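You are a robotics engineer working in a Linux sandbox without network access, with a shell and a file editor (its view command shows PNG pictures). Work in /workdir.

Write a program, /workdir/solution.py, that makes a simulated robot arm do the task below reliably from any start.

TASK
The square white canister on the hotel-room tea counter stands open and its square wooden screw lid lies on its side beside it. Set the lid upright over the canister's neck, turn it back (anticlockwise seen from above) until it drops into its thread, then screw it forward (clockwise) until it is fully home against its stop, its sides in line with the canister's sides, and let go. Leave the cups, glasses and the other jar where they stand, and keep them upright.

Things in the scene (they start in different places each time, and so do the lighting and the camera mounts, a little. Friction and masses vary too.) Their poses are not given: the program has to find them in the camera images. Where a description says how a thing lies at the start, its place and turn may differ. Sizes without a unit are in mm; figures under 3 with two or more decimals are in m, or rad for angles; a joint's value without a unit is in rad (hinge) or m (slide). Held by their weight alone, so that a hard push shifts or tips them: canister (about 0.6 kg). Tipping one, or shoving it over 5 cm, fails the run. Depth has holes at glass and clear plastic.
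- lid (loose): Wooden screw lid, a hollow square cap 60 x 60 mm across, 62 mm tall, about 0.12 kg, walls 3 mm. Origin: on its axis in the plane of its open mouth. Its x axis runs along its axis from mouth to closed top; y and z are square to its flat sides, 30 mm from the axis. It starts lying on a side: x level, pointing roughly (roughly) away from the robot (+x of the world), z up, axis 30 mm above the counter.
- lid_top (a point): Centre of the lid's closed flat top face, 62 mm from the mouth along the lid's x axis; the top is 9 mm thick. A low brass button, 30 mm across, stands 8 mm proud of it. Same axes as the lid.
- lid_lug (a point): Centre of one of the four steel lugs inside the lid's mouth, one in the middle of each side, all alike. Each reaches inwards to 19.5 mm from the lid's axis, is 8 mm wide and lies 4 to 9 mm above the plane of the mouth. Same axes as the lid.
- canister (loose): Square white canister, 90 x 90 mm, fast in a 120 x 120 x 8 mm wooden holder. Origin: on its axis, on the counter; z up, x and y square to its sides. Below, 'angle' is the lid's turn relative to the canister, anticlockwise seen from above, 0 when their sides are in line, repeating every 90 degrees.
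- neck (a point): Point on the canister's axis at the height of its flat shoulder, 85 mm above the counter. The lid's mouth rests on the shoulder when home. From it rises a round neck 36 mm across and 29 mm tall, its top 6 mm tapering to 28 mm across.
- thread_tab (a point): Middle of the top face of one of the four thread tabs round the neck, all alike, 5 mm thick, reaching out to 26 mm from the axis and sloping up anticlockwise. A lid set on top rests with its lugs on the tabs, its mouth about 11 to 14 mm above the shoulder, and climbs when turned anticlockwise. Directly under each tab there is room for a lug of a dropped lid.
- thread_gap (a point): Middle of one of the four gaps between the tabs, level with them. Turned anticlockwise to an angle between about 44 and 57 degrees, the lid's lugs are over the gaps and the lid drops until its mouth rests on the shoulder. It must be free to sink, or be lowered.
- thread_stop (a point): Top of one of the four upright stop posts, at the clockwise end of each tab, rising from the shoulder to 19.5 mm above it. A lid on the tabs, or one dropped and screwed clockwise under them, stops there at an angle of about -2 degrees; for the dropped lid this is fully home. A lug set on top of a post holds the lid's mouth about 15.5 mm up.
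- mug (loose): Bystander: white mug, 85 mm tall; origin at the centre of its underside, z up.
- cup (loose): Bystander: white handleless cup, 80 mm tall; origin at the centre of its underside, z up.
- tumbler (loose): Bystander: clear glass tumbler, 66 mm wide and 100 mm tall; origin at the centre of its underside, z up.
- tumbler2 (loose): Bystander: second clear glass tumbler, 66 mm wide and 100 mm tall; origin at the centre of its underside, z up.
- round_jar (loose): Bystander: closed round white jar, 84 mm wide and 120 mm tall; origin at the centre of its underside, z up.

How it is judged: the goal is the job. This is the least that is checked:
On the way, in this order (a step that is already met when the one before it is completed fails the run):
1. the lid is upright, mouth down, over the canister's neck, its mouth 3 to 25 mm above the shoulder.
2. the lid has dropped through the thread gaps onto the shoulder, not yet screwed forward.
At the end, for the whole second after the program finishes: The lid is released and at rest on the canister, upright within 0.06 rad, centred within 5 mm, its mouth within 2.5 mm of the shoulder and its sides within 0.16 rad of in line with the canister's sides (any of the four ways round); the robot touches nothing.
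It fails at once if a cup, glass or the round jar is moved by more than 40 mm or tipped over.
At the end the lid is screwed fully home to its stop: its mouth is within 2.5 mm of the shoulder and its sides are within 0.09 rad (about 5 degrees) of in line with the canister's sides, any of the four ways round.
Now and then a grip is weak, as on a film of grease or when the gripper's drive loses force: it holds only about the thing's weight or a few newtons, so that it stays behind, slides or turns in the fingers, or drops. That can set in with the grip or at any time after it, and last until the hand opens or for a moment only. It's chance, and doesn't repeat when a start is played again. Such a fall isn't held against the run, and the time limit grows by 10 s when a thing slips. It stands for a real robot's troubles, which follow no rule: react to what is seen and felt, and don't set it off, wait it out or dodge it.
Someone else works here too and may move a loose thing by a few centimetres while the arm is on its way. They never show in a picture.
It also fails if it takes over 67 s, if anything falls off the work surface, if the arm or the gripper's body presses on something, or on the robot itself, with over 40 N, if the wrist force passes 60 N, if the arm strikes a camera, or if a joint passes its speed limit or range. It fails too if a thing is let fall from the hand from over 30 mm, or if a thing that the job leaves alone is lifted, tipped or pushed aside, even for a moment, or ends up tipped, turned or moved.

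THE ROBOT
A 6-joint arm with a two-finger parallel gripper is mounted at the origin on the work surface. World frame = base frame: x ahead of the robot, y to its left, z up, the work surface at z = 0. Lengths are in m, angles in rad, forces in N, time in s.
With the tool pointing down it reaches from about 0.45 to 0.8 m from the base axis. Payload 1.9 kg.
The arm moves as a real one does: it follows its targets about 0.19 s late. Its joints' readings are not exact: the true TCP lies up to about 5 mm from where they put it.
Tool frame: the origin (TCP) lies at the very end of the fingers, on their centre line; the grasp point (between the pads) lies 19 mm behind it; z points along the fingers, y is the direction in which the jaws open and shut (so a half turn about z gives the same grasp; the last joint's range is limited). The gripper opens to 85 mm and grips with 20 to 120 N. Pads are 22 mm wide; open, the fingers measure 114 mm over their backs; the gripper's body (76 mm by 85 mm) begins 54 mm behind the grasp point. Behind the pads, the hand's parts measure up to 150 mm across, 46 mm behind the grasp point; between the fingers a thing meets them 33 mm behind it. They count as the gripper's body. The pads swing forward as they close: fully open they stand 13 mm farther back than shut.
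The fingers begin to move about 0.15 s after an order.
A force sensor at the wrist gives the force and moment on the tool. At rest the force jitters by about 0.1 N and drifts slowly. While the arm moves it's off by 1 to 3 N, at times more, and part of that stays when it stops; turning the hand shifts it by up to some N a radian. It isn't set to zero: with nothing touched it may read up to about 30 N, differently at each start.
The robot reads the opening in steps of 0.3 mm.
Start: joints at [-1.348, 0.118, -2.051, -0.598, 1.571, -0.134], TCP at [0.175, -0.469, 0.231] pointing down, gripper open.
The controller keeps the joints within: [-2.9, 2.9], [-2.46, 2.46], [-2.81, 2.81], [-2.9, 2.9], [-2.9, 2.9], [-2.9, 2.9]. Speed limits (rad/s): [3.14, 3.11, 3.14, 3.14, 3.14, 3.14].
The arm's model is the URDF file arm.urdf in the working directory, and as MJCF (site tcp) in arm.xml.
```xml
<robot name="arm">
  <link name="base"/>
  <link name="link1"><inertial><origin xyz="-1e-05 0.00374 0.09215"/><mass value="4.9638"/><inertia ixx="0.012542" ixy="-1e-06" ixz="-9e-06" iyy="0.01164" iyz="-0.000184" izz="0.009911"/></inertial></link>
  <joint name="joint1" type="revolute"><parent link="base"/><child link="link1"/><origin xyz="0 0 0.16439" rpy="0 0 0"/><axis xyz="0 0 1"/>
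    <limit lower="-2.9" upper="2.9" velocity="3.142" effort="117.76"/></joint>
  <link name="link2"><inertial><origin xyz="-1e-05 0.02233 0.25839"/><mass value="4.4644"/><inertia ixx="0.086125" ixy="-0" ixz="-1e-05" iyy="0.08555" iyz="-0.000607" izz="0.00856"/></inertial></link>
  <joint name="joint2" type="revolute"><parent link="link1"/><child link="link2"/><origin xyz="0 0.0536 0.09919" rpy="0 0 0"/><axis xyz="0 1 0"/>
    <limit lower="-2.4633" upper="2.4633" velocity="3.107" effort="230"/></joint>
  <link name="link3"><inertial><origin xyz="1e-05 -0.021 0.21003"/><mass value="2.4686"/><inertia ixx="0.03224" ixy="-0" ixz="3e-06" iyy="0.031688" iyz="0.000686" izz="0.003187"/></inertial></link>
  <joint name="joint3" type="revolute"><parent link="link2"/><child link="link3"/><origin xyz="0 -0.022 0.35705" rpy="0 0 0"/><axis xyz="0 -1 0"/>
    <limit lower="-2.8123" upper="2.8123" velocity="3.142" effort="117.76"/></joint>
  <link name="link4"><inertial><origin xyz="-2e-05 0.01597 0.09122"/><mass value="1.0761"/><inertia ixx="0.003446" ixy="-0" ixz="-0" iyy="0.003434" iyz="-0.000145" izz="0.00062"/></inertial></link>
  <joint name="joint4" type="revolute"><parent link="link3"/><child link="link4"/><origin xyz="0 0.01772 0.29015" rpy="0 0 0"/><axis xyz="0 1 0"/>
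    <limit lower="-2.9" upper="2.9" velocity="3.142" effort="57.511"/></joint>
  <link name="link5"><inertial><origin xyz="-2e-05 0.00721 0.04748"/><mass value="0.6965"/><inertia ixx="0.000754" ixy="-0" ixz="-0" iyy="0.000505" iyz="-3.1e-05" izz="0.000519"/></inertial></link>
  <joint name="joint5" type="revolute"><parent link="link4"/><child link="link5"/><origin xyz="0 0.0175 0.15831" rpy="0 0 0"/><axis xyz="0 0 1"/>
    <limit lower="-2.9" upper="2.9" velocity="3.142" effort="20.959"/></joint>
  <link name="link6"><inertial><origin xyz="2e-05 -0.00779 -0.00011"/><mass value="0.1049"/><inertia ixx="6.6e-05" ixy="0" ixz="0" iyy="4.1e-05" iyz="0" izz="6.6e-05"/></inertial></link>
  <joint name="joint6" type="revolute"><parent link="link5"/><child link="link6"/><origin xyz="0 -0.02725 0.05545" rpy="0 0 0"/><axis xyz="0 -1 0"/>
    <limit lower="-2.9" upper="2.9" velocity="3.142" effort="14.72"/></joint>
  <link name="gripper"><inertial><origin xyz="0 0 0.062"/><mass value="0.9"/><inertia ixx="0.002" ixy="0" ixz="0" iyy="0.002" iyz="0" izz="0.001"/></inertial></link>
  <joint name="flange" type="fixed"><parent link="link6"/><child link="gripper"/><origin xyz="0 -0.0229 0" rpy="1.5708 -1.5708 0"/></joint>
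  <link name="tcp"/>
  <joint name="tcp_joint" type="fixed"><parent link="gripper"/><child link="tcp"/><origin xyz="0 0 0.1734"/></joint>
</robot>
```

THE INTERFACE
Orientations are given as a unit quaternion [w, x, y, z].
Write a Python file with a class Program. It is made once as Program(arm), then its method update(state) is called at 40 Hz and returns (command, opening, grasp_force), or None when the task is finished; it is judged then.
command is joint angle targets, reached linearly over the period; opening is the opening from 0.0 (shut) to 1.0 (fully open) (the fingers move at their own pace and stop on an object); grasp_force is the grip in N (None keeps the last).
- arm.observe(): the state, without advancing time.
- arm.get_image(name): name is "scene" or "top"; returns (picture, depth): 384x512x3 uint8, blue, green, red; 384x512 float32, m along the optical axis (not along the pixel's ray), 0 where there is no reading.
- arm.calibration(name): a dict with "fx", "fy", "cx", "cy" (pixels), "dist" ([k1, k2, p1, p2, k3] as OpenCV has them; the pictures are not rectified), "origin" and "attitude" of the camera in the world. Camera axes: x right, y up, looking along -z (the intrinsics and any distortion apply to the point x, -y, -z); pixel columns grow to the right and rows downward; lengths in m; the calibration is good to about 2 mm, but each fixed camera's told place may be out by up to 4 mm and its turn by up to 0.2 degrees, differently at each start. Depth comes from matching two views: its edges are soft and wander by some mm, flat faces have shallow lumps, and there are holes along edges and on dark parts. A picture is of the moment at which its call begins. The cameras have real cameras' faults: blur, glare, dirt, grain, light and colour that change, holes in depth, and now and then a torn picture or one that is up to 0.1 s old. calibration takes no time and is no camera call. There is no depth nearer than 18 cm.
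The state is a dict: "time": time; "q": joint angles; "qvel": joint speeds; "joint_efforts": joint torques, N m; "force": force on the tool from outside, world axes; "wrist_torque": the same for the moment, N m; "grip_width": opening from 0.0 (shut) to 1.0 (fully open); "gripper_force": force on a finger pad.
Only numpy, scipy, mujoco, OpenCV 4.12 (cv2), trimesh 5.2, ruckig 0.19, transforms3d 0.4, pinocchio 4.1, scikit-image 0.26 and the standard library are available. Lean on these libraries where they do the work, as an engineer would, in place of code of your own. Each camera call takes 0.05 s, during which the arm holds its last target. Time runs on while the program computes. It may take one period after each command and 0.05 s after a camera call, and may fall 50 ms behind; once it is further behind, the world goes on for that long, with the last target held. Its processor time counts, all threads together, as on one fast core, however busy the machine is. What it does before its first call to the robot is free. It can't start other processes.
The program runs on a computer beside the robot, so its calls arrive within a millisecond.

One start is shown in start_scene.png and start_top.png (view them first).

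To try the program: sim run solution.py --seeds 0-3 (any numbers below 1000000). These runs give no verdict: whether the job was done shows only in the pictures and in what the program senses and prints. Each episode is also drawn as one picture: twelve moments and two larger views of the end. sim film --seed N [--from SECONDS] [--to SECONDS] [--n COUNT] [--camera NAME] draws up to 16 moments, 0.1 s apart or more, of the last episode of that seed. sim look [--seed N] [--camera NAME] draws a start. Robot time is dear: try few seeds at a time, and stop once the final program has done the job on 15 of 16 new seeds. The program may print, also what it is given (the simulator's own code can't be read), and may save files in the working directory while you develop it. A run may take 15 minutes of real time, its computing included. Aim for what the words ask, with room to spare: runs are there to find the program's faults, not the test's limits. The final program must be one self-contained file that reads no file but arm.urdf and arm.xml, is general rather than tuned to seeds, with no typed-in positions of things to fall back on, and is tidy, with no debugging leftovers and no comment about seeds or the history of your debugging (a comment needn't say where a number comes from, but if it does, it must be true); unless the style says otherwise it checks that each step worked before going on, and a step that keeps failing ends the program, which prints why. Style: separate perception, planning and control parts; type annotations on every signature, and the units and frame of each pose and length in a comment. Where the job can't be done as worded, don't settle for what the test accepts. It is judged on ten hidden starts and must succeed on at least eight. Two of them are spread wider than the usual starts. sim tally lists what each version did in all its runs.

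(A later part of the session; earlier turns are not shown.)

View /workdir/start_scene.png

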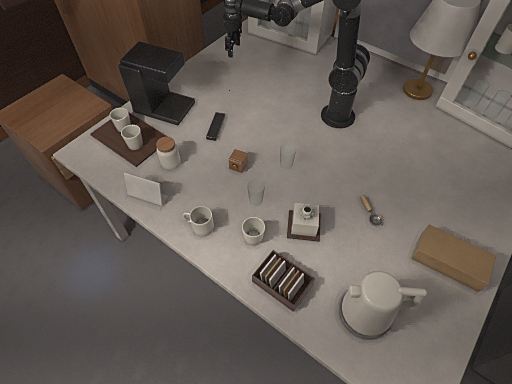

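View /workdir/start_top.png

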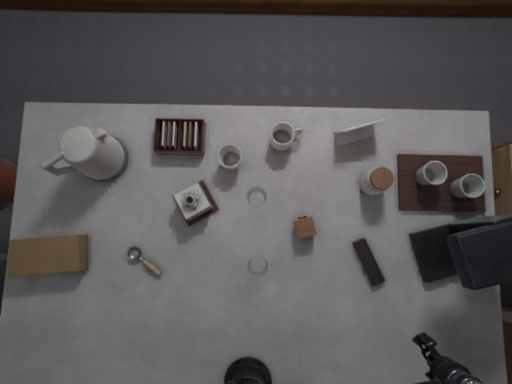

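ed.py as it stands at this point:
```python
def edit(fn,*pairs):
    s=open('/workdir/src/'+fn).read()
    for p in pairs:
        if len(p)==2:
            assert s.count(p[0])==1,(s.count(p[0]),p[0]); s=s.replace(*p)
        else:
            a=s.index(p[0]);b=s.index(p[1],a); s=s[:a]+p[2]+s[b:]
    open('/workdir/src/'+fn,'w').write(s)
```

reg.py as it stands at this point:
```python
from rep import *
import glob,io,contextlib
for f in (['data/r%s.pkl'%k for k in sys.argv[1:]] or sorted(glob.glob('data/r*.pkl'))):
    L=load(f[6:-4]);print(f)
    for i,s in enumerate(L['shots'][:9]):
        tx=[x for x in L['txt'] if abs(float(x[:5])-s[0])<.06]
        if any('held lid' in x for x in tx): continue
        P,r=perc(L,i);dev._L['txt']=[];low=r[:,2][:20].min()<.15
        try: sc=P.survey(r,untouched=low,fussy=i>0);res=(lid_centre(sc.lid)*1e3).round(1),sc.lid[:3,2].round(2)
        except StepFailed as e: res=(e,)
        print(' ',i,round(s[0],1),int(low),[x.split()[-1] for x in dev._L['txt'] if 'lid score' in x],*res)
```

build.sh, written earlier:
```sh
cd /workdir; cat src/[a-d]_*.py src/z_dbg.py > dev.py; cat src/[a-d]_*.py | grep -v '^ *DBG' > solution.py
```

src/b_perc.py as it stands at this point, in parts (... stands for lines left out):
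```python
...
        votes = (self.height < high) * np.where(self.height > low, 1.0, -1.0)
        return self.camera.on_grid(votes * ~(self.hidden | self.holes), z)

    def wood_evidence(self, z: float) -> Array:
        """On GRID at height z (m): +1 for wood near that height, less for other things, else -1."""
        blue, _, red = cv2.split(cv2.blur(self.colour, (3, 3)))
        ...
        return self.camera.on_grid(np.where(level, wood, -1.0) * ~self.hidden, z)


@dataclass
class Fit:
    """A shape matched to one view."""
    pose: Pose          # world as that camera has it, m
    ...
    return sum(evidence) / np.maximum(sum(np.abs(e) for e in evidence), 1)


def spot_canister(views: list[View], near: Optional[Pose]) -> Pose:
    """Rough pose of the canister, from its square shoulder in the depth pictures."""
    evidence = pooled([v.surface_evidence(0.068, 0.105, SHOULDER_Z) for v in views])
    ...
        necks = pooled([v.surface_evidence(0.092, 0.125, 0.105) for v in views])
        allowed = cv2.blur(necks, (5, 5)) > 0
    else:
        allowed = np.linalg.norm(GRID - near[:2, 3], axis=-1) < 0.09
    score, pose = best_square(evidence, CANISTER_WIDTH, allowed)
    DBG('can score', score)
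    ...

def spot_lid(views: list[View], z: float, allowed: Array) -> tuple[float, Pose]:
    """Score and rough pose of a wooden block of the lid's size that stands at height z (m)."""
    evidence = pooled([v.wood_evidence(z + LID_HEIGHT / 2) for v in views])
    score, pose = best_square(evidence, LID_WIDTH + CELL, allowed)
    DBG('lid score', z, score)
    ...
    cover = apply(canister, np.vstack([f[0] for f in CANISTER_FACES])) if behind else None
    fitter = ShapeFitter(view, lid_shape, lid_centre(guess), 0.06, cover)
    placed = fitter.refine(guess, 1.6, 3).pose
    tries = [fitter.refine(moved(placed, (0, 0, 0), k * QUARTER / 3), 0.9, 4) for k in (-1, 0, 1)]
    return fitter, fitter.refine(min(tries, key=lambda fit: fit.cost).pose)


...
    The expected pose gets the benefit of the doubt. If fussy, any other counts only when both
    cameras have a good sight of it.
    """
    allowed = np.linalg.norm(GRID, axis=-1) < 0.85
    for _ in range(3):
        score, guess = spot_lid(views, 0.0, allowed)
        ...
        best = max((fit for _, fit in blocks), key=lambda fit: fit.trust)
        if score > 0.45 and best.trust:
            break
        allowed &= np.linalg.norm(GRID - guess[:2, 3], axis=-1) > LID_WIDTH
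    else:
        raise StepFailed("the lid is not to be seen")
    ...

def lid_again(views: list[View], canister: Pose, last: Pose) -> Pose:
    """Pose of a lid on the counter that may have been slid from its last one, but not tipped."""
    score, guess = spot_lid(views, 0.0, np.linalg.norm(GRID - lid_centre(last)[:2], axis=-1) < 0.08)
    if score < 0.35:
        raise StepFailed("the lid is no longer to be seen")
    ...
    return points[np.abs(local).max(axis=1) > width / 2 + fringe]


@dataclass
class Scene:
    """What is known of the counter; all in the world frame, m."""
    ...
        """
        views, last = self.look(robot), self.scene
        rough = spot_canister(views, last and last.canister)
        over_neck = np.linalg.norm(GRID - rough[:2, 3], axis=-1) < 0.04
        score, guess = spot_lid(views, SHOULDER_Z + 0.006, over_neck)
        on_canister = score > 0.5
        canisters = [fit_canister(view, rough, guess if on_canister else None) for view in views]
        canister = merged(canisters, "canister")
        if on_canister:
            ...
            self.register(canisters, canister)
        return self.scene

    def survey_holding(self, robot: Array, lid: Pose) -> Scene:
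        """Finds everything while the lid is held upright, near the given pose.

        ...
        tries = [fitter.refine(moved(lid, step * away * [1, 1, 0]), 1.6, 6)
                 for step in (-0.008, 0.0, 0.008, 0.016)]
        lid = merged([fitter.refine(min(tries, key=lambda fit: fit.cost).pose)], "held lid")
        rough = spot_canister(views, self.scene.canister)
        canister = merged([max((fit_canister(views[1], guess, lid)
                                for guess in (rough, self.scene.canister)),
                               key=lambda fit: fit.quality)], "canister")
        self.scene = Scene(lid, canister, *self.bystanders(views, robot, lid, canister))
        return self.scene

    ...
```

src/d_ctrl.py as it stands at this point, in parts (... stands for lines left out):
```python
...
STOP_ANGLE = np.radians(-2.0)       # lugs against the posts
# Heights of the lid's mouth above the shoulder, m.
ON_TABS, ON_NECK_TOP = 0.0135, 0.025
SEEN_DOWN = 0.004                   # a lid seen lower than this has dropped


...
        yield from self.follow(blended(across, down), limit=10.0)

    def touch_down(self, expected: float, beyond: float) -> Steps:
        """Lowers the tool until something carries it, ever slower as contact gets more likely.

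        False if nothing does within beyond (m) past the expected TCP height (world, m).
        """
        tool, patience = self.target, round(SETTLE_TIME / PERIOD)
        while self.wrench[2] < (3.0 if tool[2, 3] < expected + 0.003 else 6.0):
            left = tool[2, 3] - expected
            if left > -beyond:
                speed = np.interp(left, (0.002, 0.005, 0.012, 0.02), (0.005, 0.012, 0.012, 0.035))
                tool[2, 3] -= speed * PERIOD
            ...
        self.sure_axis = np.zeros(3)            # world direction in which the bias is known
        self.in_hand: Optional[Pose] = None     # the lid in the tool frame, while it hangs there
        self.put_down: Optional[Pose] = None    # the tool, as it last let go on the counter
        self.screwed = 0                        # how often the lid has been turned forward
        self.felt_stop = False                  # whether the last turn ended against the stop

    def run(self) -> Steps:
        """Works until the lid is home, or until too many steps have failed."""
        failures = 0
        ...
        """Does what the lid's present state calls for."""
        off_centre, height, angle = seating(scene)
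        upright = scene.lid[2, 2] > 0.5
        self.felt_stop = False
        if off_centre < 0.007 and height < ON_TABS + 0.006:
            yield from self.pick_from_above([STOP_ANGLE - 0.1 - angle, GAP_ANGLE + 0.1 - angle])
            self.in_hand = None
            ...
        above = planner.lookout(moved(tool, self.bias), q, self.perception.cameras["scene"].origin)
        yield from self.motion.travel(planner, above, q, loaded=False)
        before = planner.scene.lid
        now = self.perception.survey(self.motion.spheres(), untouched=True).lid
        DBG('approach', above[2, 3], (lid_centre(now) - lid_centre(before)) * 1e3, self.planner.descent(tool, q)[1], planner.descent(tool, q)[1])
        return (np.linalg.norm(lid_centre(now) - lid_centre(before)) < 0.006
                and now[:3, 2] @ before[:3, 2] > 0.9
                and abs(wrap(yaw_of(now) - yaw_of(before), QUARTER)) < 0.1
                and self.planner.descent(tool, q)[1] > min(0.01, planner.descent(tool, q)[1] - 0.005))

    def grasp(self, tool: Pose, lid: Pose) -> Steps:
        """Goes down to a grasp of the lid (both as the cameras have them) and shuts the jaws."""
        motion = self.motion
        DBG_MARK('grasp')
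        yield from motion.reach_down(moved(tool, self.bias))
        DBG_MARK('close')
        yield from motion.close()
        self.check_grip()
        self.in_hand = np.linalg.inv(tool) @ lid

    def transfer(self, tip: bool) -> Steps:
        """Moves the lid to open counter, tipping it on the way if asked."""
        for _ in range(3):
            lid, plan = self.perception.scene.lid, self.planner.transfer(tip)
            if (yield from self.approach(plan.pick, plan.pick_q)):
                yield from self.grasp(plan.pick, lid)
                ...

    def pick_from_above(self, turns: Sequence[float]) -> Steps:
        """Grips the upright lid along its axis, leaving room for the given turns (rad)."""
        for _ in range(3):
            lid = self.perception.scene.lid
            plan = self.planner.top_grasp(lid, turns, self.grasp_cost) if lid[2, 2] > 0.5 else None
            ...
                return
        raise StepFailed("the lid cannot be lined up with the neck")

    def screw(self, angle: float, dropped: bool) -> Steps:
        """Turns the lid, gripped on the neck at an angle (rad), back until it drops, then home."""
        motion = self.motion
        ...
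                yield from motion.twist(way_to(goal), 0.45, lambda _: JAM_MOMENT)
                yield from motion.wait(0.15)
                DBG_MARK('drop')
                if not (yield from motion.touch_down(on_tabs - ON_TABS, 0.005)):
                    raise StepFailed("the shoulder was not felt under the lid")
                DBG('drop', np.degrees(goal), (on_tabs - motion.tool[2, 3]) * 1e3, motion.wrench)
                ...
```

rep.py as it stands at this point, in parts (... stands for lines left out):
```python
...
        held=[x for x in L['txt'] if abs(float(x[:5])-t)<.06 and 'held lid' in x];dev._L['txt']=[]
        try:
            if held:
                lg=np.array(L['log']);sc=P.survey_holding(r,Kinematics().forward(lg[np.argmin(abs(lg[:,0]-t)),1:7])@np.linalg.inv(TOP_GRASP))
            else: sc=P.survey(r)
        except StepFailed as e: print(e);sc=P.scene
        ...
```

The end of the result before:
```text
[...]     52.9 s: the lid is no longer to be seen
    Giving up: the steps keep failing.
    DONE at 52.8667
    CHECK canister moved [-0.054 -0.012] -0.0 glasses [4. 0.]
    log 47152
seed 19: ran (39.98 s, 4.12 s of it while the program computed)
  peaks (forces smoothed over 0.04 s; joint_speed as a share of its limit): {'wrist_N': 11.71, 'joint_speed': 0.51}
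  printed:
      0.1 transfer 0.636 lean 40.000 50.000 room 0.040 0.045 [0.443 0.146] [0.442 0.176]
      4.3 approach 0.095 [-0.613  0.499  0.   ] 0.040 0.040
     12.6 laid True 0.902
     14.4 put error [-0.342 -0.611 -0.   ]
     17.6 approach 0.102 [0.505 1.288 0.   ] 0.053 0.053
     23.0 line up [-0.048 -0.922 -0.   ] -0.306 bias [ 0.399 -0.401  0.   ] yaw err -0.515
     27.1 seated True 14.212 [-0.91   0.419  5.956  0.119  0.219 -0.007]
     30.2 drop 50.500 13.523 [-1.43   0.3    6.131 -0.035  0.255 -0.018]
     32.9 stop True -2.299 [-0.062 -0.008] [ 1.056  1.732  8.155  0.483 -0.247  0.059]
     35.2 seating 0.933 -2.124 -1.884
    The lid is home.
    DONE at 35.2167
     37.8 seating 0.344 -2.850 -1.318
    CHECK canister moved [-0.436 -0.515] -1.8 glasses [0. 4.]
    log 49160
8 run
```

```bash
cd /workdir; python3 rep.py 45832:5 45832:6 45832:7 45832:9 47152:0 47152:1 47152:2 47152:4 | grep -v '^   ' | grep -v now | grep -v '^  0.0' | grep -v way; python3 - <<'E'
from rep import *
R=[]
for k,i in (('45832',6),('47152',2)):
    s=load(k)['shots'][i][1][1];d=s[1]/1e4
    R.append(np.hstack([s[0],cv2.applyColorMap((d*500%256).astype('u1'),cv2.COLORMAP_TURBO)*(d>0)[...,None]]))
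cv2.imwrite('pics/b.png',cv2.resize(np.vstack(R).astype('u1'),None,fx=1.6,fy=1.6))
E
```

View /workdir/pics/a.png

View /workdir/pics/b.png

```text
 25.1 held lid [(0.72, 0.57, [565.7, -244.9, 148.4], 5.9)]
 25.1 can score 0.685
 25.1 canister [(0.56, 0.94, [566.4, -245.4, 0.0], 76.7)]
 25.1 glass [0.91 0.84]
 25.1 line up [ 0.669 -0.582 -0.   ] -0.346 bias [0.591 0.452 0.   ] yaw err -3.069
 37.1 can score 0.594
 37.1 lid score 0.091 0.508
 37.1 canister [(0.74, 0.49, [564.4, -244.3, 0.0], 73.9), (0.64, 0.81, [565.4, -245.9, 0.0], 73.8)]
 37.1 lid [(0.76, 0.34, [564.8, -246.0, 91.0], -18.5), (0.5, 1.0, [565.9, -247.2, 91.0], -23.1)]
 37.1 glass [0.92 0.84]
 37.1 seating 1.211 6.615 -6.606
 37.1 seating 1.211 6.615 -6.606
 37.1 route 0.085 0 0 0.085
 40.0 can score 0.593
 40.0 lid score 0.091 0.331
 40.0 canister [(0.78, 0.38, [562.6, -241.6, 0.0], 72.7), (0.42, 1.0, [565.2, -246.2, 0.0], 73.8)]
 40.0 lid score 0.000 0.096
the lid is not to be seen
 44.6 can score 0.705
 44.6 lid score 0.091 0.822
 44.6 canister [(0.84, 0.62, [564.6, -246.6, 0.0], 74.3), (0.64, 0.77, [565.6, -245.8, 0.0], 73.8)]
 44.6 lid [(0.79, 1.0, [564.4, -245.0, 91.0], -17.0), (0.85, 1.0, [569.8, -241.5, 91.0], -20.1)]
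 44.6 glass [0.91 0.85]
 44.6 seating 0.320 -0.234 -2.606
 44.6 seating 0.320 -0.234 -2.606
 44.6 route 0.180 0 0 0.180
  0.1 can score 0.836
  0.1 lid score 0.091 -0.199
  0.1 canister [(0.93, 1.0, [542.1, -107.3, 0.0], 54.0), (0.74, 1.0, [544.0, -105.4, 0.0], 53.5)]
  0.1 lid score 0.000 0.969
  0.1 lid [(0.84, 1.0, [544.0, 207.1, 30.0], -5.4), (0.8, 1.0, [545.9, 210.1, 30.0], -5.1)]
  0.1 glass [0.91 0.86]
  0.1 seating 314.996 -55.000 30.938
  0.1 transfer 0.518 lean 40.000 50.000 room 0.040 0.045 [0.577 0.206] [0.582 0.195]
  0.1 route 0.180 0 0 0.180
  4.2 can score 0.875
  4.2 lid score 0.091 -0.199
  4.2 canister [(0.91, 1.0, [543.1, -106.6, 0.0], 54.0), (0.73, 1.0, [543.6, -105.9, 0.0], 53.6)]
  4.2 lid score 0.000 0.256
the lid is not to be seen
  5.8 can score 0.850
  5.8 lid score 0.091 -0.196
  5.8 canister [(0.91, 1.0, [543.1, -106.5, 0.0], 54.1), (0.74, 1.0, [543.6, -105.9, 0.0], 53.7)]
  5.8 lid score 0.000 0.423
  5.8 lid score 0.000 0.264
  5.8 lid score 0.000 0.247
  5.8 route 0.180 0 0 0.180
the lid is not to be seen
 13.9 can score 0.863
 13.9 lid score 0.091 -0.198
 13.9 canister [(0.91, 1.0, [543.2, -106.6, 0.0], 54.0), (0.73, 1.0, [543.6, -105.9, 0.0], 53.6)]
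 13.9 lid score 0.000 0.265
the lid is not to be seen
```

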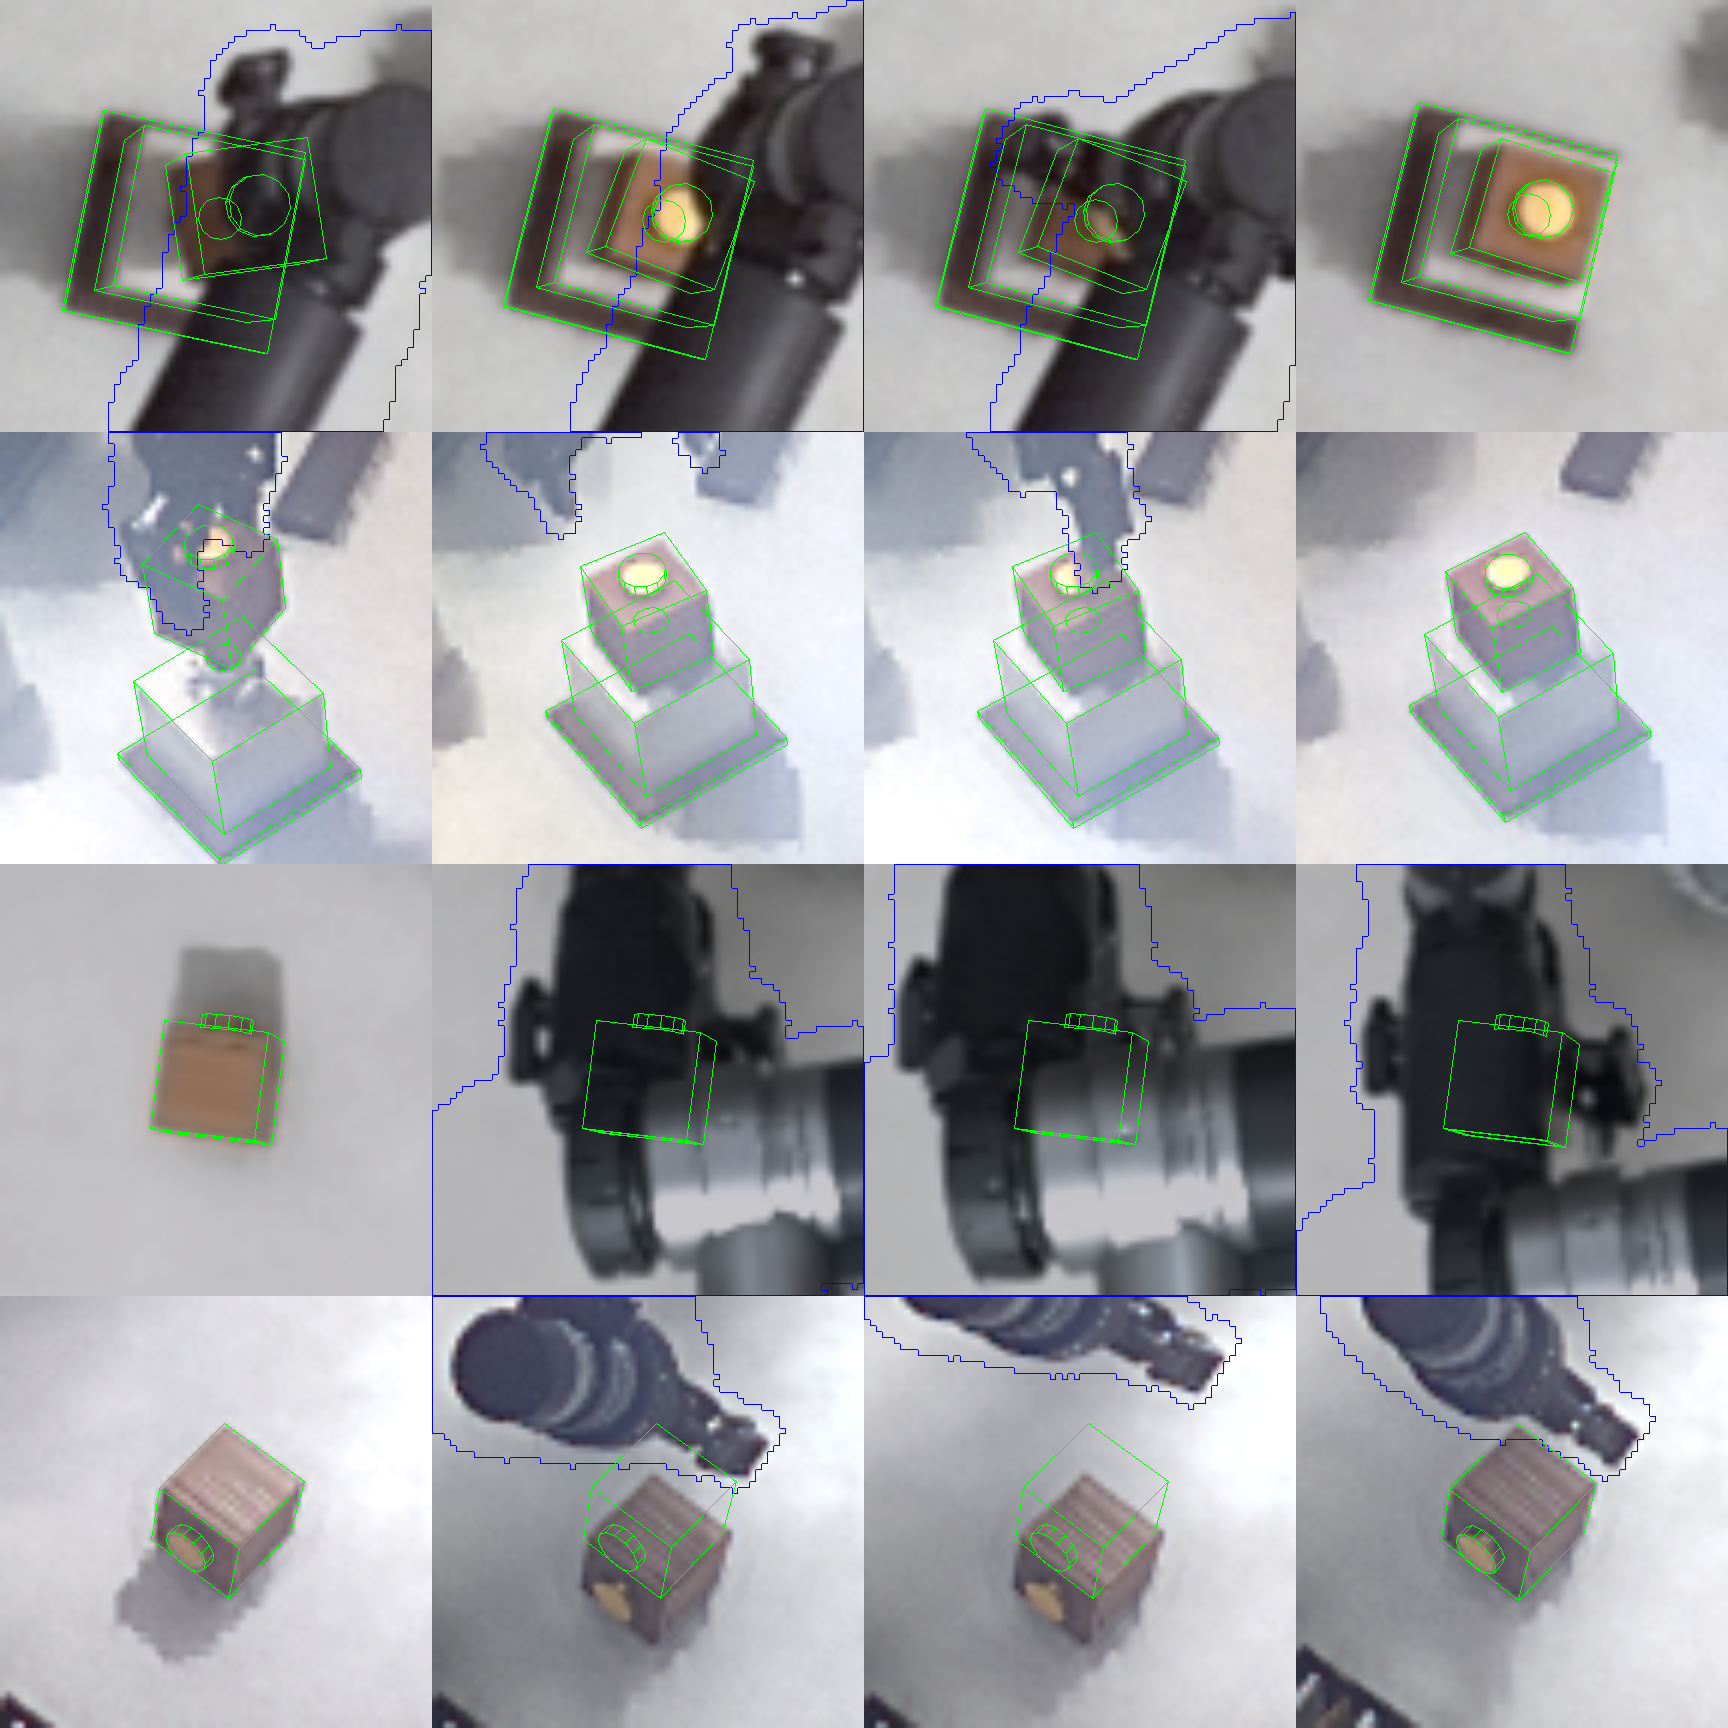

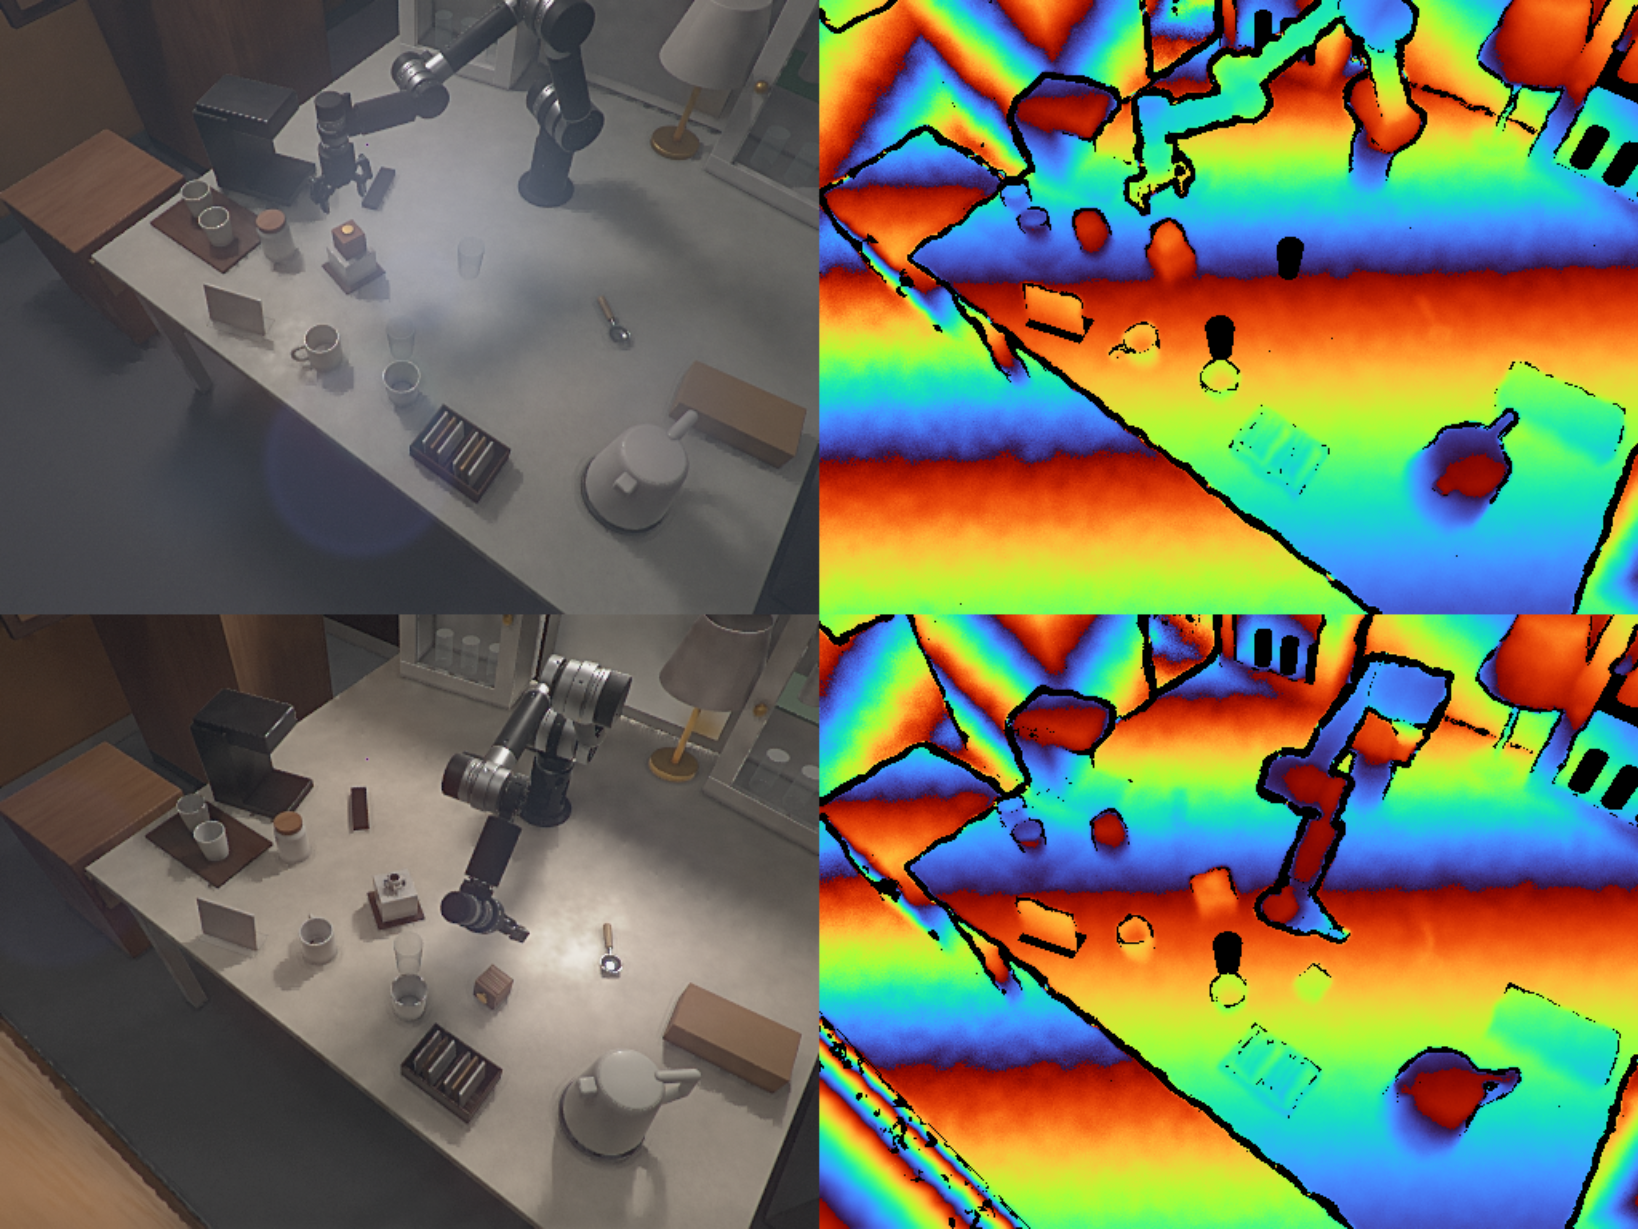

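```bash
cd /workdir; python3 - <<'E'
from ed import edit
edit('b_perc.py',
("    def wood_evidence(","@dataclass\nclass Fit",'''    def block_evidence(self, z: float) -> Array:
        """On GRID at height z (m): up to +1 for a surface near that height, else -1.

        The colour of wood only adds to it, since glare can wash that out.
        """
        blue, _, red = cv2.split(cv2.blur(self.colour, (3, 3)))
        wood = np.clip((red - blue) / (red + blue + 0.1) / 0.06 - 0.7, 0.0, 1.0)
        level = (self.height > z - 0.01) & (self.height < z + 0.05)
        votes = np.where(self.holes, wood - 0.1, np.where(level, 0.6 + 0.4 * wood, -1.0))
        return self.camera.on_grid(votes * ~self.hidden, z)


'''),
("v.wood_evidence(","v.block_evidence("),
('''    tries = [fitter.refine(moved(placed, (0, 0, 0), k * QUARTER / 3), 0.9, 4) for k in (-1, 0, 1)]
''','''    starts = [guess] + [moved(placed, (0, 0, 0), k * QUARTER / 3) for k in (-1, 0, 1)]
    tries = [fitter.refine(start, 0.9, 4) for start in starts]
'''),
("def spot_canister(",'''def within(centre: Array, radius: float) -> Array:
    """Mask of the GRID cells near a point (world, m)."""
    return np.linalg.norm(GRID - centre[:2], axis=-1) < radius


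def spot_canister('''),
("np.linalg.norm(GRID - near[:2, 3], axis=-1) < 0.09","within(near[:3, 3], 0.09)"),
("allowed = np.linalg.norm(GRID, axis=-1) < 0.85","allowed = within(np.zeros(3), 0.85) & ~within(canister[:3, 3], 0.07)"),
("allowed &= np.linalg.norm(GRID - guess[:2, 3], axis=-1) > LID_WIDTH","allowed &= ~within(guess[:3, 3], LID_WIDTH)"),
("    score, guess = spot_lid(views, 0.0, np.linalg.norm(GRID - lid_centre(last)[:2], axis=-1) < 0.08)","    allowed = within(lid_centre(last), 0.07) & ~within(canister[:3, 3], 0.07)\n    score, guess = spot_lid(views, 0.0, allowed)"),
('''        over_neck = np.linalg.norm(GRID - rough[:2, 3], axis=-1) < 0.04
''',''),("0.006, over_neck)","0.006, within(rough[:3, 3], 0.04))"),("score > 0.5\n","score > 0.3\n"),
)
edit('d_ctrl.py',
("SEEN_DOWN = 0.004 ","SEEN_DOWN = 0.003 "),
('''        self.felt_stop = False
        if off''','''        if off'''),
('''        yield from motion.close()
''','''        self.felt_stop = False
        yield from motion.close()
'''),
('''        self.screwed = 0  ''','''        self.missed_looks = 0                   # close looks at the lid that failed in a row
        self.screwed = 0  '''),
('''        now = self.perception.survey(self.motion.spheres(), untouched=True).lid
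''','''        try:
            now = self.perception.survey(self.motion.spheres(), untouched=True).lid
        except StepFailed:
            self.missed_looks += 1
            if self.missed_looks < 2:
                raise
            print("The lid shows only from afar; going down by feel.")
            return True
        self.missed_looks = 0
'''),
("        for _ in range(3):\n            yield from self.line_up()","    def screw(",'''        for by_eye in (True, True, False):
            bias = yield from self.line_up(by_eye)
            down = SHOULDER_Z + self.in_hand[2, 3]      # TCP height, mouth on the shoulder, m
            DBG_MARK('lower')
            touched = yield from motion.touch_down(down + ON_TABS, 0.005)
            self.check_grip()
            height = motion.tool[2, 3] - down
            DBG('seated', touched, height * 1e3, motion.wrench)
            if height < ON_NECK_TOP - 0.0025:
                self.in_hand, self.bias, self.sure_axis = None, bias, np.zeros(3)
                if not touched:
                    raise StepFailed("the tabs were not felt under the lid")
                return
            # Contact above the top of the neck means that the lid has slid down in the fingers.
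            self.in_hand = shift(z=max(0.0, height - ON_NECK_TOP)) @ self.in_hand
            yield from motion.line(moved(motion.target, (0, 0, 0.035)))
        raise StepFailed("the lid does not go down over the neck")

    def line_up(self, by_eye: bool) -> Steps:
        """Brings the held lid onto the canister's axis, at the angle at which it is set on.

        Unless by_eye, the joints and the bias say where the lid is. Returns the bias found here.
        """
        motion = self.motion
        for _ in range(4):
            self.check_grip()
            lid = motion.tool @ self.in_hand
            scene = self.perception.survey_holding(motion.spheres(), moved(lid, -self.bias), by_eye)
            offset = (scene.canister[:3, 3] - scene.lid[:3, 3]) * [1, 1, 0]
            yaw = wrap(yaw_of(scene.canister) + SEAT_ANGLE - yaw_of(motion.tool), QUARTER)
            DBG('line up', offset * 1e3, np.degrees(yaw), 'resid', (lid[:3, 3] - scene.lid[:3, 3] - self.bias) * 1e3, 'yaw err', np.degrees(wrap(yaw_of(scene.lid) - yaw_of(lid), QUARTER)))
            yield from motion.line(moved(motion.target, offset, yaw))
            if np.linalg.norm(offset) < 0.015:
                self.check_grip()
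                motion.tare()
                return (lid[:3, 3] - scene.lid[:3, 3]) * [1, 1, 0]
        raise StepFailed("the lid cannot be lined up with the neck")

'''),
("touch_down(on_tabs - ON_TABS, 0.005)","touch_down(on_tabs - ON_TABS, 0.008)"),
('''            left = tool[2, 3] - expected
''','''            if not self.holding:
                raise StepFailed("the lid has slipped out of the hand")
            left = tool[2, 3] - expected
'''),
("Lowers the tool until something carries it,","Lowers the lid until something carries it,"),
)
edit('b_perc.py',
("    def survey_holding(","        rough = spot_canister(views, self.scene.canister)",'''    def survey_holding(self, robot: Array, lid: Pose, refine: bool) -> Scene:
        """Finds everything while the lid is held upright; its pose is refined if that can be done.

        The hand hides the lid from above. Lid and canister are both taken from the scene
        camera, so that its calibration error drops out of their relative position.
        """
        views = self.look(robot)
        if refine:
            fitter = ShapeFitter(views[1], lid_shape, lid_centre(lid), 0.07)
            nearer = (views[1].camera.origin - lid[:3, 3]) * [1, 1, 0]
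            nearer /= np.linalg.norm(nearer)    # a lid that has slid down seems to lie this way
            tries = [fitter.refine(moved(lid, step * nearer), 1.2, 6)
                     for step in (-0.005, 0.0, 0.007, 0.014)]
            fit = fitter.refine(min(tries, key=lambda fit: fit.cost).pose)
            DBG('held lid', fit.quality, fit.in_sight)
            lid = fit.pose if fit.trust else lid
'''),
('''        canister = merged([max((fit_canister(views[1], guess, lid)
                                for guess in (rough, self.scene.canister)),
                               key=lambda fit: fit.quality)], "canister")
''','''        best = max((fit_canister(views[1], guess, lid) for guess in (rough, self.scene.canister)),
                   key=lambda fit: fit.quality)
        canister = merged([best if best.trust else fit_canister(views[0], rough, lid)], "canister")
'''))
E
sh build.sh; sed -i 's/np.linalg.inv(TOP_GRASP))/np.linalg.inv(TOP_GRASP),True)/' rep.py; sed -i "s/,\*res)/,*res,[x[6:] for x in dev._L['txt'] if x[6:].startswith('lid [')])/" reg.py; python3 reg.py
```

```text
data/r45832.pkl
  0 0.1 0 ['-0.164', '0.951'] [523.1 114.7  30. ] [0.8  0.61 0.  ] ['lid [(0.82, 1.0, [493.5, 92.2, 30.0], 37.2), (0.86, 1.0, [503.1, 99.5, 30.0], 37.4)]']
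  1 4.1 1 ['-0.165', '0.831'] [541.8 109.3  30. ] [0.8 0.6 0. ] ['lid [(0.92, 0.05, [517.8, 92.8, 30.0], 36.5), (0.79, 1.0, [517.1, 90.6, 30.0], 37.1)]']
  2 6.2 1 ['-0.165', '0.795'] [541.2 109.5  30. ] [0.8 0.6 0. ] ['lid [(0.0, 0.0, [510.2, 90.8, 30.0], 33.8), (0.8, 0.96, [516.2, 91.0, 30.0], 36.5)]']
  3 16.8 0 ['-0.165', '0.871'] [539.2  97.2  31. ] [0. 0. 1.] ['lid [(0.83, 0.64, [538.8, 96.8, 0.0], 81.2), (0.83, 1.0, [539.3, 97.3, 0.0], 81.1)]']
  4 19.9 1 ['-0.147', '0.845'] [538.5  97.5  31. ] [0. 0. 1.] ['lid [(0.0, 0.0, [532.0, 88.0, 0.0], 67.5), (0.82, 0.95, [538.5, 97.5, 0.0], 81.1)]']
  6 37.1 0 ['0.731'] [ 565.4 -245.9  115.2] [0. 0. 1.] ['lid [(0.76, 0.34, [564.8, -246.0, 91.0], 71.5), (0.85, 1.0, [569.9, -241.5, 91.0], 70.2)]']
  7 40.0 0 ['0.614'] [ 565.2 -245.3  115.3] [0. 0. 1.] ['lid [(0.0, 0.0, [560.0, -248.0, 91.0], 56.2), (0.76, 0.88, [569.5, -241.0, 91.0], 69.8)]']
  8 41.5 0 ['0.692'] [ 565.4 -245.5  115.4] [0. 0. 1.] ['lid [(0.86, 0.2, [564.5, -246.1, 91.0], 69.6), (0.83, 0.99, [569.8, -241.4, 91.0], 69.6)]']
data/r47152.pkl
  0 0.1 0 ['-0.173', '0.951'] [575.8 205.7  30. ] [ 1.   -0.09  0.  ] ['lid [(0.84, 1.0, [544.0, 207.1, 30.0], -5.4), (0.8, 1.0, [545.9, 210.1, 30.0], -5.1)]']
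  1 4.2 1 ['-0.173', '0.658'] [606.  223.1  30. ] [ 0.99 -0.11  0.  ] ['lid [(0.0, 0.0, [573.0, 220.0, 30.0], -0.0), (0.78, 1.0, [575.2, 226.5, 30.0], -6.2)]']
  2 5.8 0 ['-0.160', '0.696'] [606.1 223.   30. ] [ 0.99 -0.11  0.  ] ['lid [(0.0, 0.0, [573.2, 223.2, 30.0], -5.9), (0.78, 1.0, [575.3, 226.4, 30.0], -6.2)]']
  3 9.5 0 ['-0.167', '0.945'] [606.1 222.1  30. ] [ 1.  -0.1  0. ] ['lid [(0.84, 1.0, [575.1, 224.4, 30.0], -5.6), (0.73, 1.0, [575.4, 226.1, 30.0], -5.9)]']
  4 13.9 1 ['-0.165', '0.622'] [605.8 223.2  30. ] [ 0.99 -0.12  0.  ] ['lid [(0.0, 0.0, [577.0, 220.0, 30.0], 0.0), (0.75, 0.98, [575.0, 226.8, 30.0], -6.7)]']
  5 15.6 0 ['-0.146', '0.694'] [606.  223.1  30. ] [ 0.99 -0.11  0.  ] ['lid [(0.0, 0.0, [573.2, 223.2, 30.0], -5.8), (0.78, 1.0, [575.2, 226.6, 30.0], -6.5)]']
  6 19.4 0 ['-0.151', '0.947'] [606.1 222.1  30. ] [ 1.  -0.1  0. ] ['lid [(0.84, 1.0, [575.1, 224.4, 30.0], -5.6), (0.73, 1.0, [575.4, 226.1, 30.0], -5.9)]']
  7 23.7 1 ['-0.158', '0.614'] [605.7 223.2  30. ] [ 0.99 -0.12  0.  ] ['lid [(0.0, 0.0, [581.0, 220.0, 30.0], 0.0), (0.74, 0.98, [574.9, 226.9, 30.0], -6.8)]']
  8 25.4 0 ['-0.139', '0.699'] [606.1 223.1  30. ] [ 0.99 -0.11  0.  ] ['lid [(0.0, 0.0, [569.2, 219.1, 30.0], -5.8), (0.78, 1.0, [575.3, 226.6, 30.0], -6.4)]']
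data/r47932.pkl
  0 0.1 0 ['-0.112', '0.900'] [ 422.7 -177.2   30. ] [ 0.97 -0.23  0.  ] ['lid [(0.74, 1.0, [391.1, -171.8, 30.0], -12.8), (0.8, 1.0, [393.9, -168.2, 30.0], -14.2)]']
  1 3.6 1 ['-0.130', '0.673'] [ 421.5 -177.4   30. ] [ 0.97 -0.23  0.  ] ['lid [(0.0, 0.0, [402.1, -154.1, 30.0], -45.0), (0.76, 0.8, [391.4, -170.2, 30.0], -13.4)]']
  2 14.1 0 ['-0.124', '0.889'] [ 438.2 -177.1   31. ] [0. 0. 1.] ['lid [(0.83, 0.98, [437.0, -178.4, 0.0], 47.7), (0.81, 1.0, [439.3, -176.0, 0.0], 47.7)]']
  3 17.3 1 ['-0.135', '0.653'] [ 438.2 -176.7   31. ] [0. 0. 1.] ['lid [(0.67, 0.11, [431.9, -179.7, 0.0], 40.8), (0.77, 0.79, [438.2, -176.7, 0.0], 47.5)]']
  5 34.7 0 ['0.795'] [545.6 202.2 111. ] [0. 0. 1.] ['lid [(0.88, 0.27, [547.8, 198.3, 91.0], 47.6), (0.81, 0.93, [552.5, 204.6, 91.0], 45.8)]']
  6 38.2 0 ['0.934'] [547.1 201.8 111.8] [0. 0. 1.] ['lid [(0.77, 1.0, [547.3, 199.9, 91.0], 47.2), (0.83, 1.0, [553.1, 204.3, 91.0], 46.6)]']
data/r49160.pkl
  0 0.1 0 ['-0.173', '0.876'] [442.1 146.2  30. ] [0.98 0.19 0.  ] ['lid [(0.81, 1.0, [416.1, 140.5, 30.0], 10.7), (0.83, 1.0, [407.4, 139.9, 30.0], 11.4)]']
  1 4.3 1 ['-0.169', '0.834'] [441.5 146.7  30. ] [0.98 0.18 0.  ] ['lid [(0.0, 0.0, [413.0, 144.0, 30.0], 0.0), (0.78, 0.87, [411.0, 141.0, 30.0], 10.5)]']
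  2 14.4 0 ['-0.150', '0.901'] [440.3 180.6  31. ] [0. 0. 1.] ['lid [(0.78, 1.0, [439.9, 179.3, 0.0], 21.4), (0.82, 1.0, [440.8, 181.8, 0.0], 22.1)]']
  3 17.6 1 ['-0.149', '0.872'] [440.8 181.8  31. ] [0. 0. 1.] ['lid [(0.91, 0.05, [443.8, 177.5, 0.0], 12.5), (0.82, 1.0, [440.8, 181.8, 0.0], 22.2)]']
  5 35.2 0 ['0.812'] [ 400.2 -136.2  113.6] [0. 0. 1.] ['lid [(0.88, 0.15, [421.1, -129.0, 91.0], 49.6), (0.77, 1.0, [406.9, -131.6, 91.0], 48.2)]']
  6 37.8 0 ['0.876'] [ 399.8 -135.9  113.1] [0. 0. 1.] ['lid [(0.68, 1.0, [400.6, -134.7, 91.0], 50.3), (0.79, 1.0, [407.1, -131.3, 91.0], 48.1)]']
data/r49653.pkl
  0 0.1 0 ['-0.153', '0.910'] [576.1 261.9  30. ] [ 0.96 -0.28  0.  ] ['lid [(0.81, 1.0, [544.5, 271.1, 30.0], -16.5), (0.8, 1.0, [548.2, 269.9, 30.0], -15.9)]']
  1 4.7 1 ['-0.146', '0.835'] [575.2 262.9  30. ] [ 0.96 -0.27  0.  ] ['lid [(0.0, 0.0, [549.0, 260.0, 30.0], -0.0), (0.75, 0.82, [545.3, 271.4, 30.0], -15.8)]']
  2 14.3 0 ['-0.125', '0.926'] [579.8 260.6  31. ] [0. 0. 1.] ['lid [(0.87, 0.96, [579.2, 259.7, 0.0], 23.5), (0.84, 0.92, [580.4, 261.7, 0.0], 23.5)]']
  3 17.4 1 ['-0.190', '0.840'] [581.1 261.7  31. ] [0. 0. 1.] ['lid [(0.95, 0.28, [580.2, 258.3, 0.0], 23.4), (0.84, 1.0, [581.2, 261.8, 0.0], 23.3)]']
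  5 35.2 0 ['0.811'] [ 496.3 -216.9  113.2] [0. 0. 1.] ['lid [(0.88, 0.26, [496.5, -216.7, 91.0], 56.2), (0.76, 0.99, [502.0, -213.1, 91.0], 57.8)]']
  6 37.8 0 ['0.929'] [ 495.9 -218.2  112.7] [0. 0. 1.] ['lid [(0.7, 1.0, [495.8, -215.8, 91.0], 57.4), (0.77, 1.0, [502.3, -212.8, 91.0], 57.8)]']
data/r49806.pkl
  0 0.1 0 ['-0.155', '0.928'] [521.  244.4  30. ] [0.88 0.48 0.  ] ['lid [(0.71, 1.0, [491.3, 228.8, 30.0], 28.4), (0.77, 1.0, [496.1, 230.1, 30.0], 29.2)]']
  1 4.5 1 ['-0.153', '0.836'] [520.2 244.2  30. ] [0.87 0.49 0.  ] ['lid [(0.0, 0.0, [489.0, 244.0, 30.0], 0.0), (0.78, 0.95, [493.2, 229.1, 30.0], 29.2)]']
  2 14.9 0 ['-0.139', '0.851'] [519.  239.9  31. ] [0. 0. 1.] ['lid [(0.74, 0.3, [517.5, 239.0, 0.0], 4.4), (0.75, 0.98, [519.0, 239.9, 0.0], 3.9)]']
  3 18.0 1 ['-0.140', '0.884'] [519.5 240.1  31. ] [0. 0. 1.] ['lid [(0.79, 0.2, [501.5, 235.9, 0.0], -34.7), (0.76, 1.0, [519.5, 240.1, 0.0], 4.8)]']
  5 35.4 0 ['0.850'] [553.9 -85.  114. ] [0. 0. 1.] ['lid [(0.0, 0.0, [552.0, -88.0, 91.0], 33.8), (0.72, 0.96, [559.0, -80.8, 91.0], 28.9)]']
  6 38.2 0 ['0.928'] [553.9 -84.9 112.6] [0. 0. 1.] ['lid [(0.61, 1.0, [553.9, -83.8, 91.0], 29.6), (0.74, 1.0, [559.6, -80.4, 91.0], 28.4)]']
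data/r49999.pkl
  0 0.1 0 ['-0.165', '0.895'] [545.7 171.   30. ] [ 0.81 -0.59  0.  ] ['lid [(0.66, 1.0, [523.7, 189.8, 30.0], -35.6), (0.83, 1.0, [518.2, 188.9, 30.0], -36.7)]']
  1 4.4 1 ['-0.165', '0.538'] [528.4 143.7  30. ] [ 0.79 -0.61  0.  ] ['lid [(0.0, 0.0, [510.1, 169.9, 30.0], -45.0), (0.83, 0.48, [503.9, 162.7, 30.0], -37.9)]']
  2 6.5 1 ['-0.140', '0.559'] [528.6 143.7  30. ] [ 0.79 -0.62  0.  ] ['lid [(0.0, 0.0, [510.8, 169.8, 30.0], -56.3), (0.83, 0.53, [504.2, 162.9, 30.0], -38.2)]']
  3 15.3 0 ['-0.160', '0.862'] [501.6 162.5  31. ] [0. 0. 1.] ['lid [(0.75, 1.0, [501.1, 162.4, 0.0], 17.2), (0.86, 1.0, [502.0, 162.5, 0.0], 18.0)]']
  4 18.6 1 ['-0.142', '0.862'] [503.8 163.1  31. ] [0. 0. 1.] ['lid [(0.58, 0.14, [500.8, 146.5, 0.0], 4.7), (0.82, 1.0, [503.8, 163.1, 0.0], 17.9)]']
  6 36.1 0 ['0.838'] [ 505.7 -250.8  112.2] [0. 0. 1.] ['lid [(0.92, 0.24, [508.0, -247.0, 91.0], 66.4), (0.81, 1.0, [512.4, -244.5, 91.0], 64.4)]']
  7 38.7 0 ['0.914'] [ 505.4 -250.3  111.8] [0. 0. 1.] ['lid [(0.71, 1.0, [505.1, -247.2, 91.0], 66.6), (0.82, 1.0, [512.8, -244.2, 91.0], 64.5)]']
data/r51894.pkl
  0 0.1 0 ['-0.123', '0.888'] [ 430.8 -250.5   30. ] [0.99 0.11 0.  ] ['lid [(0.69, 1.0, [394.8, -251.1, 30.0], 6.5), (0.83, 1.0, [404.4, -256.5, 30.0], 6.4)]']
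  1 3.4 1 ['-0.126', '0.799'] [ 429.6 -251.9   30. ] [0.99 0.14 0.  ] ['lid [(0.0, 0.0, [401.0, -252.0, 30.0], -0.0), (0.79, 0.87, [398.9, -256.3, 30.0], 8.1)]']
  2 13.3 0 ['-0.120', '0.885'] [ 437.8 -257.1   31. ] [0. 0. 1.] ['lid [(0.73, 0.96, [436.3, -257.2, 0.0], 38.7), (0.83, 1.0, [439.0, -257.1, 0.0], 39.6)]']
  3 16.6 1 ['-0.116', '0.764'] [ 437.7 -257.7   31. ] [0. 0. 1.] ['lid [(0.87, 0.36, [443.9, -250.3, 0.0], 41.1), (0.84, 0.76, [437.0, -258.6, 0.0], 39.8)]']
  5 34.4 0 ['0.918'] [556.8 232.5 112. ] [0. 0. 1.] ['lid [(0.31, 0.17, [554.4, 223.3, 91.0], 50.2), (0.79, 1.0, [563.0, 234.6, 91.0], 74.7)]']
  6 38.0 0 ['0.938'] [556.8 232.4 111.8] [0. 0. 1.] ['lid [(0.74, 1.0, [556.7, 230.3, 91.0], 75.3), (0.81, 1.0, [563.0, 234.7, 91.0], 74.4)]']
```

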